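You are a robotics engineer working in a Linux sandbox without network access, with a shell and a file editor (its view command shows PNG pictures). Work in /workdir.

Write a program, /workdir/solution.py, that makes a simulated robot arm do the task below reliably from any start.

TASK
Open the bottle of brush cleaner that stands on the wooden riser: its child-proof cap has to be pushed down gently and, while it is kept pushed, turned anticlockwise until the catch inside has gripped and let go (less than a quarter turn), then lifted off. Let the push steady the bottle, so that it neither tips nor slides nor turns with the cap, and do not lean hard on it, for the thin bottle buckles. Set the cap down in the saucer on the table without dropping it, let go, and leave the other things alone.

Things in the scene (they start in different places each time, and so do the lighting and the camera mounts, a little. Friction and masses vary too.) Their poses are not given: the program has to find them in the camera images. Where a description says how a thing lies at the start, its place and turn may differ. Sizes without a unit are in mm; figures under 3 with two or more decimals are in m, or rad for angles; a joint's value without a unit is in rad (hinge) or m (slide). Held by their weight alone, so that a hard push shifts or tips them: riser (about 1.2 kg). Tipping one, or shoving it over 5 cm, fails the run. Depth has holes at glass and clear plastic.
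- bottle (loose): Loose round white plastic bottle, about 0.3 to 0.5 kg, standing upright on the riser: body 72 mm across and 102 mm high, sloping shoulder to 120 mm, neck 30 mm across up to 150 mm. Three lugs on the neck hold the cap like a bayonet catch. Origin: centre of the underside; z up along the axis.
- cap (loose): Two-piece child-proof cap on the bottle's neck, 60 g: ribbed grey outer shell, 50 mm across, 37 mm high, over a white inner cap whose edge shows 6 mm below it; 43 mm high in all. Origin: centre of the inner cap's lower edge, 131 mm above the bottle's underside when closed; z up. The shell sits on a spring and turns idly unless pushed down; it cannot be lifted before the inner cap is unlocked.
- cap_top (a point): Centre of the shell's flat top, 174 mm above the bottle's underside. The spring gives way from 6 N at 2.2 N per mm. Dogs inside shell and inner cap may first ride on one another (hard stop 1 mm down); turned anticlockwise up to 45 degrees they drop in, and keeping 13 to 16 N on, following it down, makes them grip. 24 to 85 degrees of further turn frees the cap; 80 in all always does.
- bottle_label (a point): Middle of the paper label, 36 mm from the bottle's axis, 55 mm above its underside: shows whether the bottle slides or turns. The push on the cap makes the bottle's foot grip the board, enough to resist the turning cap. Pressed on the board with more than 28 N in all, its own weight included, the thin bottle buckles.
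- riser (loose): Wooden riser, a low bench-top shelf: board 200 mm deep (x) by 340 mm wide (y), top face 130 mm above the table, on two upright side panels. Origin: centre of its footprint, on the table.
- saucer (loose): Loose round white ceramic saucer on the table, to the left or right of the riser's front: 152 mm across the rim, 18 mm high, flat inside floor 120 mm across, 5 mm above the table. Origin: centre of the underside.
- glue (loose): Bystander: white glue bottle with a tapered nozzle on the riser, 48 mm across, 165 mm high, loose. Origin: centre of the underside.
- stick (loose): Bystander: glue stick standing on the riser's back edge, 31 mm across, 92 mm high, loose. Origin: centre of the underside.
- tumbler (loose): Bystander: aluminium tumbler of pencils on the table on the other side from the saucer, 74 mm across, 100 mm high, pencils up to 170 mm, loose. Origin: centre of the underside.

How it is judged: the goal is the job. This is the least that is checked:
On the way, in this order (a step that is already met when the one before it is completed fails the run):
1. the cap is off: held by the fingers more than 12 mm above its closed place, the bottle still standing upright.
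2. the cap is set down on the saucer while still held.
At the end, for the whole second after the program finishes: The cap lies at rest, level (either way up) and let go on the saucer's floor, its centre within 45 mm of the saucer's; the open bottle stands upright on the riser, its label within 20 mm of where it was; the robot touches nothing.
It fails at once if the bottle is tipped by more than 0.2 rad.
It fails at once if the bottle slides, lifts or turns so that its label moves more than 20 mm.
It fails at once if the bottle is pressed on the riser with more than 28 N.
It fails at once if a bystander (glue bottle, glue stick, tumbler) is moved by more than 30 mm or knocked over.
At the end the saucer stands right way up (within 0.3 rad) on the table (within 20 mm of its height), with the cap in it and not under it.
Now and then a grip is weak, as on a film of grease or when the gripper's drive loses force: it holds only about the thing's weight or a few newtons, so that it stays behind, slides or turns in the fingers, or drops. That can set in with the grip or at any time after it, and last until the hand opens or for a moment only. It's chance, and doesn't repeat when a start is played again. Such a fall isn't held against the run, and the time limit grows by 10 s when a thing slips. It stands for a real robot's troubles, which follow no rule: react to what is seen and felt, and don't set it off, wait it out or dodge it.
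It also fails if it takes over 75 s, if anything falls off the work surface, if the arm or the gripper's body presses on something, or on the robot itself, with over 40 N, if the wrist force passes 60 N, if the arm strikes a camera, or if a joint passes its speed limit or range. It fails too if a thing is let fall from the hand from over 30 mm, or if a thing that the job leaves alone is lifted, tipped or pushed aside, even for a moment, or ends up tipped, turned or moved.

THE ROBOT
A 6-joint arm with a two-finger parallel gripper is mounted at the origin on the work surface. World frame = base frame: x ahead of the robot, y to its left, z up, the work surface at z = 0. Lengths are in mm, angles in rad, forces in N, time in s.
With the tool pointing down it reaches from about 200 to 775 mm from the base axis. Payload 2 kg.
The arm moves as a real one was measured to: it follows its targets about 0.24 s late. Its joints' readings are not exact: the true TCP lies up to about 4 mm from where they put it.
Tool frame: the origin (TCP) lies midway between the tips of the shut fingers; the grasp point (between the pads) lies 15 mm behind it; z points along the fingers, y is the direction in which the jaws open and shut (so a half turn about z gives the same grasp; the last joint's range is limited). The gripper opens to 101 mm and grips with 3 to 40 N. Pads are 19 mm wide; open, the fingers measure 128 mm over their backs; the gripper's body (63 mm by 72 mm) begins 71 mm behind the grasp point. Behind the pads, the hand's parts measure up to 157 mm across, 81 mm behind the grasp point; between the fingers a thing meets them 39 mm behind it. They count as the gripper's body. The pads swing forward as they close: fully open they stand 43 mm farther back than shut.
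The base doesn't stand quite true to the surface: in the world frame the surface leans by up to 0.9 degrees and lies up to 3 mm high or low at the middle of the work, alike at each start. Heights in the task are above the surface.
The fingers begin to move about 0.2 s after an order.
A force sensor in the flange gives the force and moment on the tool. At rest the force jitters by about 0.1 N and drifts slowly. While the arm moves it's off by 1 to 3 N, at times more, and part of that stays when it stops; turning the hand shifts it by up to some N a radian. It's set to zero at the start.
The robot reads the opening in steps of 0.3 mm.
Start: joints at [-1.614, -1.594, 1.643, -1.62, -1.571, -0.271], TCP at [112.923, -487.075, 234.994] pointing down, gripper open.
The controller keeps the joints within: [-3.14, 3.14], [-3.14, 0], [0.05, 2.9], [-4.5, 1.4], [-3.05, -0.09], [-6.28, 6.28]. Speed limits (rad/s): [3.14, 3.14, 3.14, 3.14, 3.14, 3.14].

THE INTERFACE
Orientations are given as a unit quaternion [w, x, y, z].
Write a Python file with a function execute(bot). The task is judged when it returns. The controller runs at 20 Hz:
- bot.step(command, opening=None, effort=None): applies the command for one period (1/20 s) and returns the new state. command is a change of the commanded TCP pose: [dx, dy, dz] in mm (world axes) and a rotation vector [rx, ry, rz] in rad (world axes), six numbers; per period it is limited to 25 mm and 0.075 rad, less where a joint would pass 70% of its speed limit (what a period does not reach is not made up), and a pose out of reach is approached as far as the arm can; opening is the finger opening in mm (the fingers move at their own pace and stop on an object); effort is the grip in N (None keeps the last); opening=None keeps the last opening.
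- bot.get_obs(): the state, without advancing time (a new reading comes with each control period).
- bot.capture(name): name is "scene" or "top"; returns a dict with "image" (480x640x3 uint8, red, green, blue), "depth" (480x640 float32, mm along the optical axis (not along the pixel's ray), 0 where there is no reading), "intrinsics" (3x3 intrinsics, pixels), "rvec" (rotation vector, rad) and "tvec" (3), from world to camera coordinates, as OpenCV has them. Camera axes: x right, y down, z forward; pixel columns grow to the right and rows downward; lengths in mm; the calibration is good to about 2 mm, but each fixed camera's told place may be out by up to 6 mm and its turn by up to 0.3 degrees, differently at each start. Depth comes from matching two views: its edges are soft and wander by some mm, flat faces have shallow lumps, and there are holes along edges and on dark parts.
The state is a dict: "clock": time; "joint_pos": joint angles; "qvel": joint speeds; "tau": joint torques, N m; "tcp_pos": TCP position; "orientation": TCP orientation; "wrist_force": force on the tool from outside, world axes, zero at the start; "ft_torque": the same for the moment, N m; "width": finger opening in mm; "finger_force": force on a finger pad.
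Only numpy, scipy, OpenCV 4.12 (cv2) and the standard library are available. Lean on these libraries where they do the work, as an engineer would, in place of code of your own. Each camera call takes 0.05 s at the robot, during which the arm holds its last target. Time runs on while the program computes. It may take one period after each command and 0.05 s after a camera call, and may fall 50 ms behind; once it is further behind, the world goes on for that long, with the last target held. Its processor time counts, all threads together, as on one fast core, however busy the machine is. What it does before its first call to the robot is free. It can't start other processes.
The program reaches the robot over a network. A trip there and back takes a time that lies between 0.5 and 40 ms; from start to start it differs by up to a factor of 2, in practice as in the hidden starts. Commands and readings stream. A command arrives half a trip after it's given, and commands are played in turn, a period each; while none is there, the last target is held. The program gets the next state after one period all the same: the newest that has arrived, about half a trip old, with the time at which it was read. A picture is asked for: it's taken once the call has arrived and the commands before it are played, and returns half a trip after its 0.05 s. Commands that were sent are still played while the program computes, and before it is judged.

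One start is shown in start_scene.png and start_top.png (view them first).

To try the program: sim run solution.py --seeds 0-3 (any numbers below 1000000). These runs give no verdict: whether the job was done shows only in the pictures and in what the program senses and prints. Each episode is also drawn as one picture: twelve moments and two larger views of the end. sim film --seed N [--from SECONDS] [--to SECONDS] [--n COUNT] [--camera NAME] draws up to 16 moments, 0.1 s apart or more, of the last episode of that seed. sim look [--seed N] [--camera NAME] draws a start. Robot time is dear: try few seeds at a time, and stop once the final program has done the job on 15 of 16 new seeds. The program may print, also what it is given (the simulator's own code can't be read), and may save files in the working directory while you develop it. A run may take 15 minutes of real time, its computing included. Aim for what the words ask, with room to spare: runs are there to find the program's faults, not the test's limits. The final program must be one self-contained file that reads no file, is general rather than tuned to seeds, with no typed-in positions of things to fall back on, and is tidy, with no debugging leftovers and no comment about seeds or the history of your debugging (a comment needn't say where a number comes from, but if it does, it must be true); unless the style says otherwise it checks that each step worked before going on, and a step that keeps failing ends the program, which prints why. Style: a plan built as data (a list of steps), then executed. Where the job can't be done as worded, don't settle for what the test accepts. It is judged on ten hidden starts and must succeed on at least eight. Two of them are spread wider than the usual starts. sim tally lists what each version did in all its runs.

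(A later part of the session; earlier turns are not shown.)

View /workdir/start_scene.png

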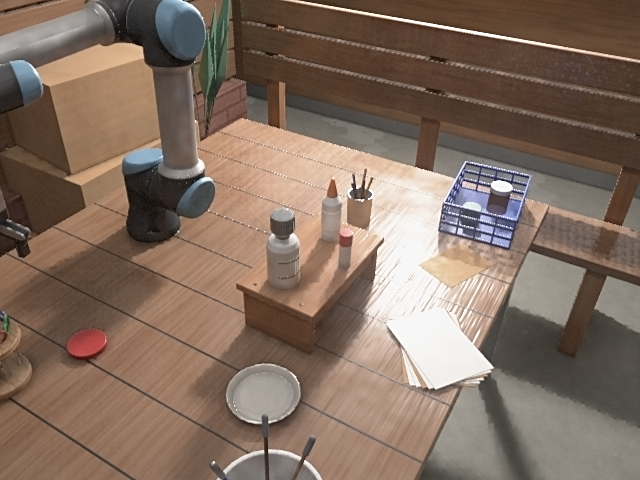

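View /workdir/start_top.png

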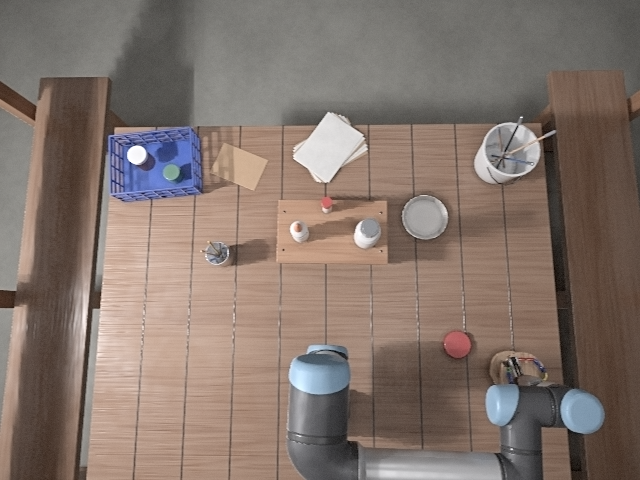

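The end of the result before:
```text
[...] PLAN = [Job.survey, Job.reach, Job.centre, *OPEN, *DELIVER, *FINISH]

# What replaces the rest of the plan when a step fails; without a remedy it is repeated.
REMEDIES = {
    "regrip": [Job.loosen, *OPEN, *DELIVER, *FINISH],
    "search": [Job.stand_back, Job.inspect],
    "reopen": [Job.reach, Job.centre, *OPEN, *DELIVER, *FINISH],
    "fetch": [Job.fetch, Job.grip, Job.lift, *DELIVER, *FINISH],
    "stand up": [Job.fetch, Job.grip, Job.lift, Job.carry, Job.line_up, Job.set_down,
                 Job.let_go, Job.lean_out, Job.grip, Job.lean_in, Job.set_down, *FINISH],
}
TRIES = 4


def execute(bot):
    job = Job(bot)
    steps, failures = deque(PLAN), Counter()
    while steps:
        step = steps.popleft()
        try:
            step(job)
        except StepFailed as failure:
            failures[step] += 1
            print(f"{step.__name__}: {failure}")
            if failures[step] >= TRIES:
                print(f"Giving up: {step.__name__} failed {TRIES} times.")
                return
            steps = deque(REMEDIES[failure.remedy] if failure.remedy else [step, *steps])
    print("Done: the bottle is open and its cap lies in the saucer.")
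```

```bash
cd /workdir; python3 -c "
import cv2,numpy as np
T=[]
for i in range(100,116):
    a=cv2.imread('pics/film_52_%d.png'%i)
    s=cv2.resize(a[:225,:300],(600,450),interpolation=2)
    t=np.hstack([s[130:420,160:460],a[805:1095,760:1060],a[735:1025,110:490]]);cv2.putText(t,str(i),(4,20),0,.7,(0,255,255),2);T.append(t)
for k in(0,1):cv2.imwrite('m%d.png'%k,np.vstack([np.hstack(T[j:j+2]) for j in range(8*k,8*k+8,2)]))"; sim tally
```

View /workdir/m0.png

View /workdir/m1.png

```text
version 1, grab.py: 8 runs, on seeds 0-7; peak wrist force 0 N, highest fall 0 mm, largest shift of a thing to be left alone 0 mm
version 2, x.py: 2 runs, on seeds 0-1; peak wrist force 15 N, highest fall 0 mm, largest shift of a thing to be left alone 0 mm
version 3, dev.py: 8 runs, on seeds 2-9; peak wrist force 17 N, highest fall 0 mm, largest shift of a thing to be left alone 0 mm
version 4, inj.py: 6 runs, on seeds 2-7; peak wrist force 16 N, highest fall 781 mm, largest shift of a thing to be left alone 286 mm
version 5, inj.py: 6 runs, on seeds 2-7; peak wrist force 16 N, highest fall 292 mm, largest shift of a thing to be left alone 0 mm
version 6, side.py: 2 runs, on seeds 4-5; peak wrist force 14 N, highest fall 0 mm, largest shift of a thing to be left alone 0 mm
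version 7, inj.py: 1 runs, on seeds 3; peak wrist force 16 N, highest fall 292 mm, largest shift of a thing to be left alone 0 mm
version 8, side.py: 2 runs, on seeds 4-5; peak wrist force 16 N, highest fall 20 mm, largest shift of a thing to be left alone 0 mm
version 9, inj.py: 1 runs, on seeds 3; peak wrist force 16 N, highest fall 663 mm, largest shift of a thing to be left alone 0 mm
version 10, solution.py as it stands: 16 runs, on seeds 100-115; peak wrist force 17 N, highest fall 0 mm, largest shift of a thing to be left alone 0 mm
```

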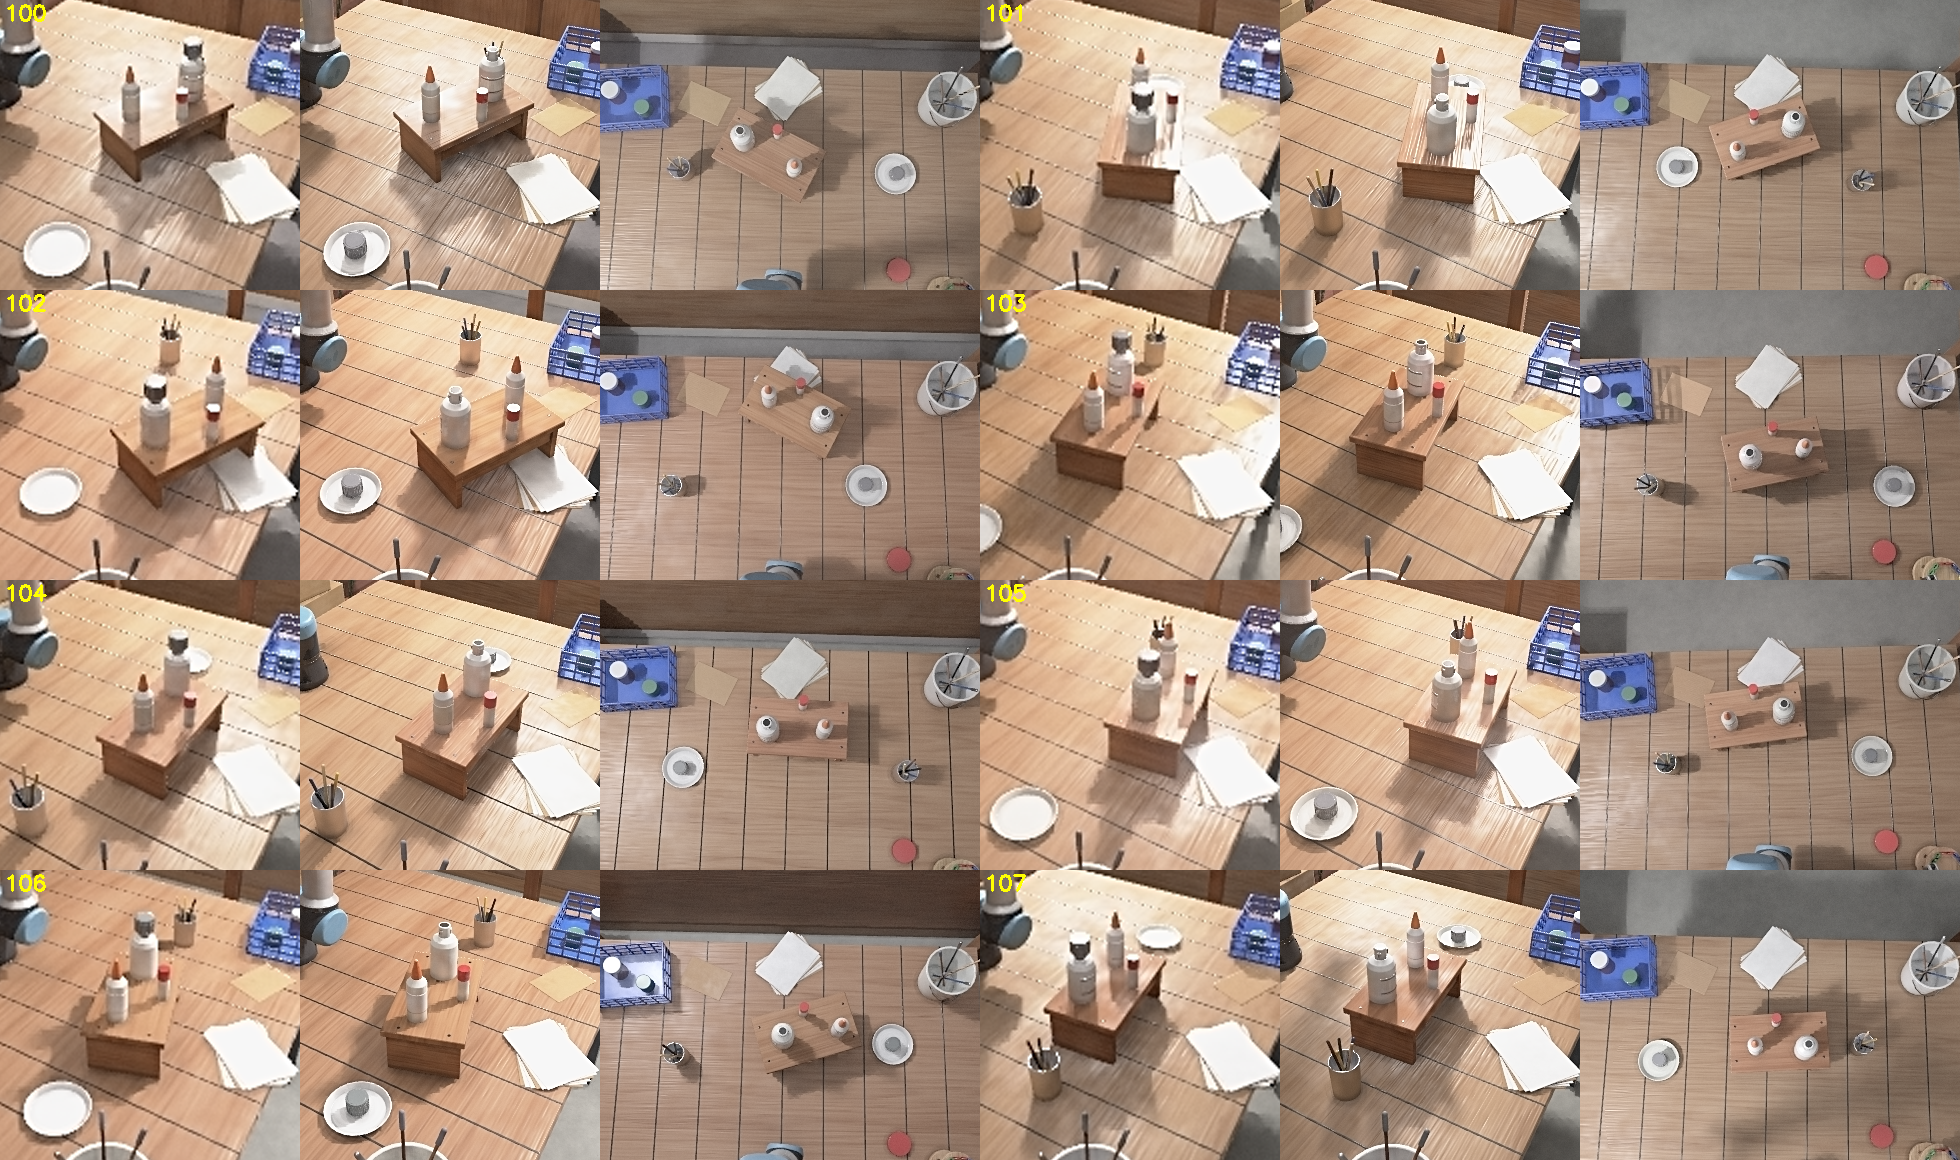

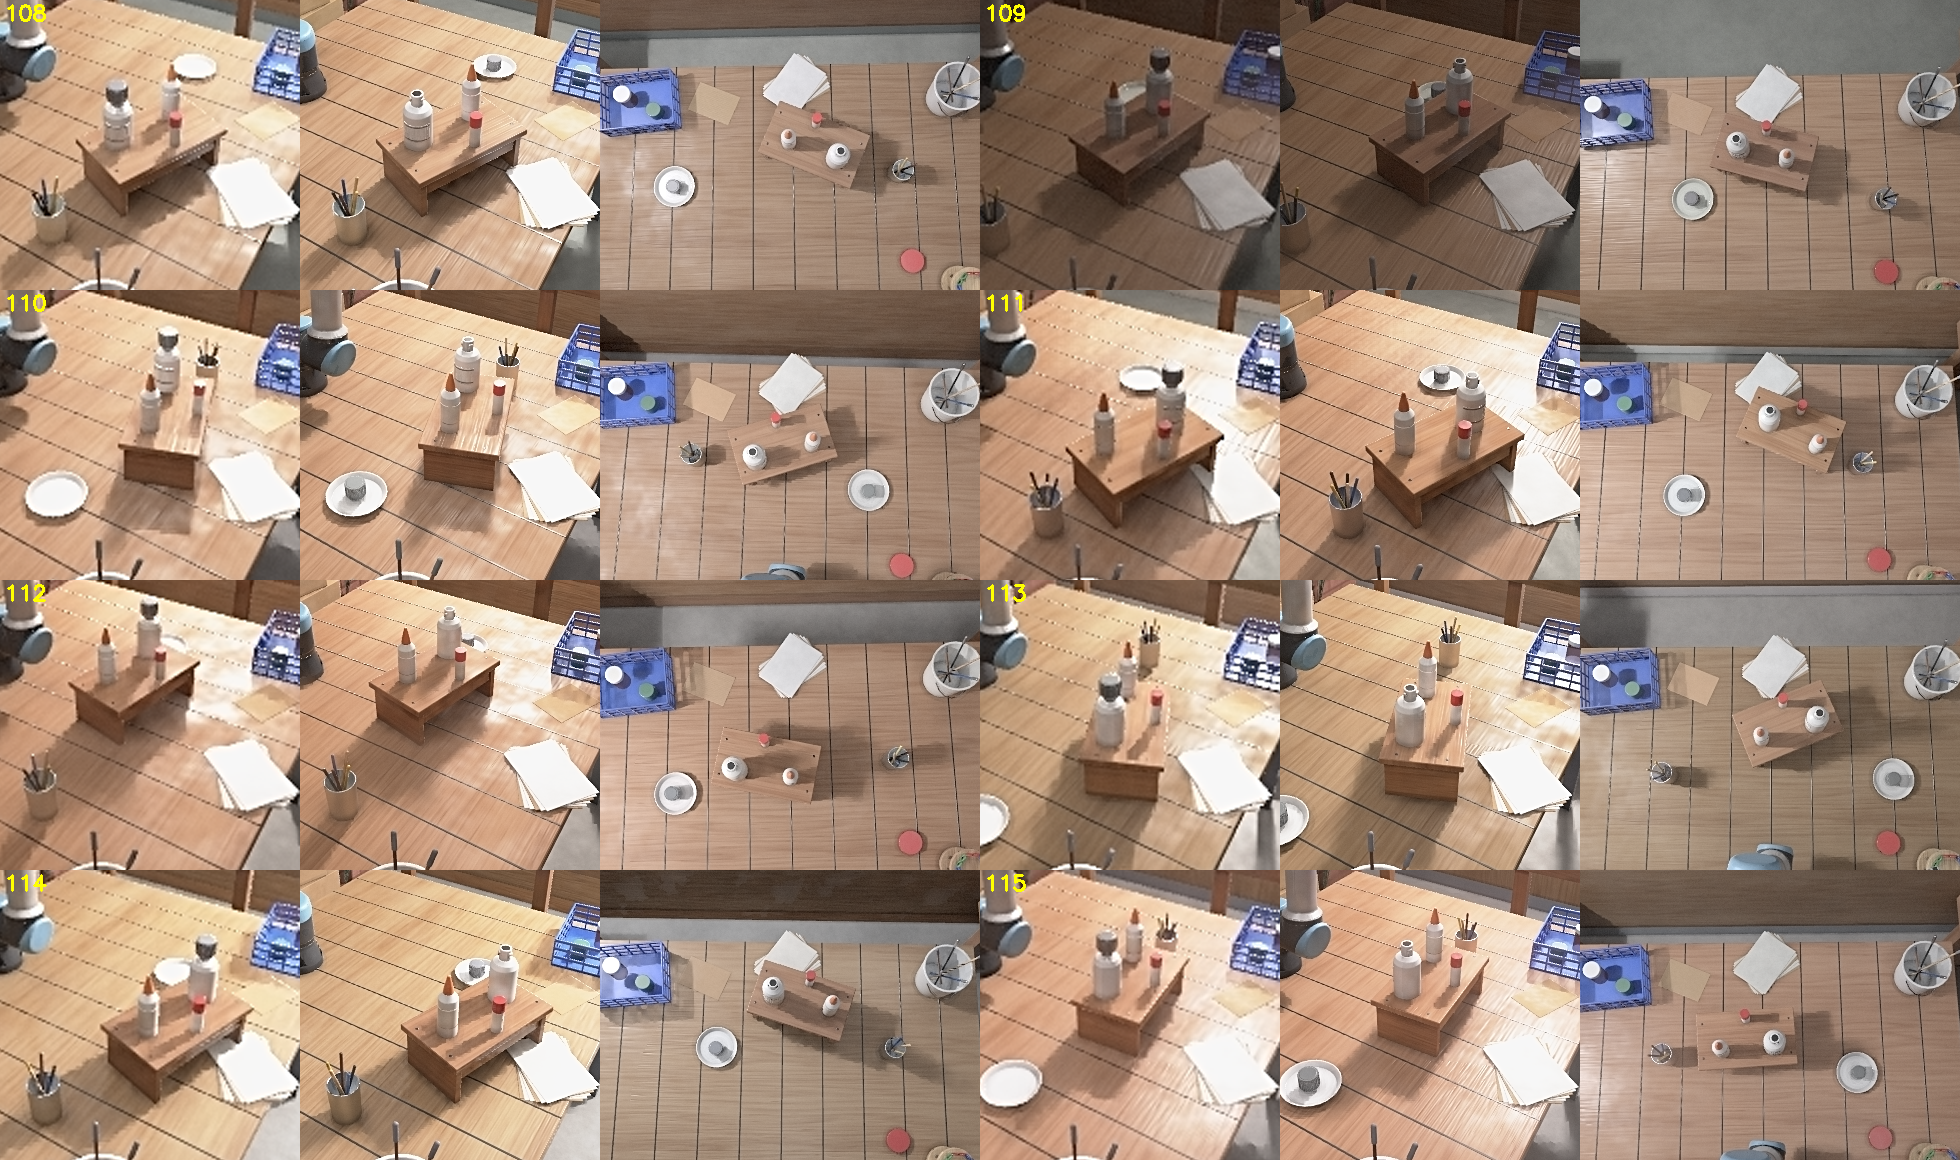

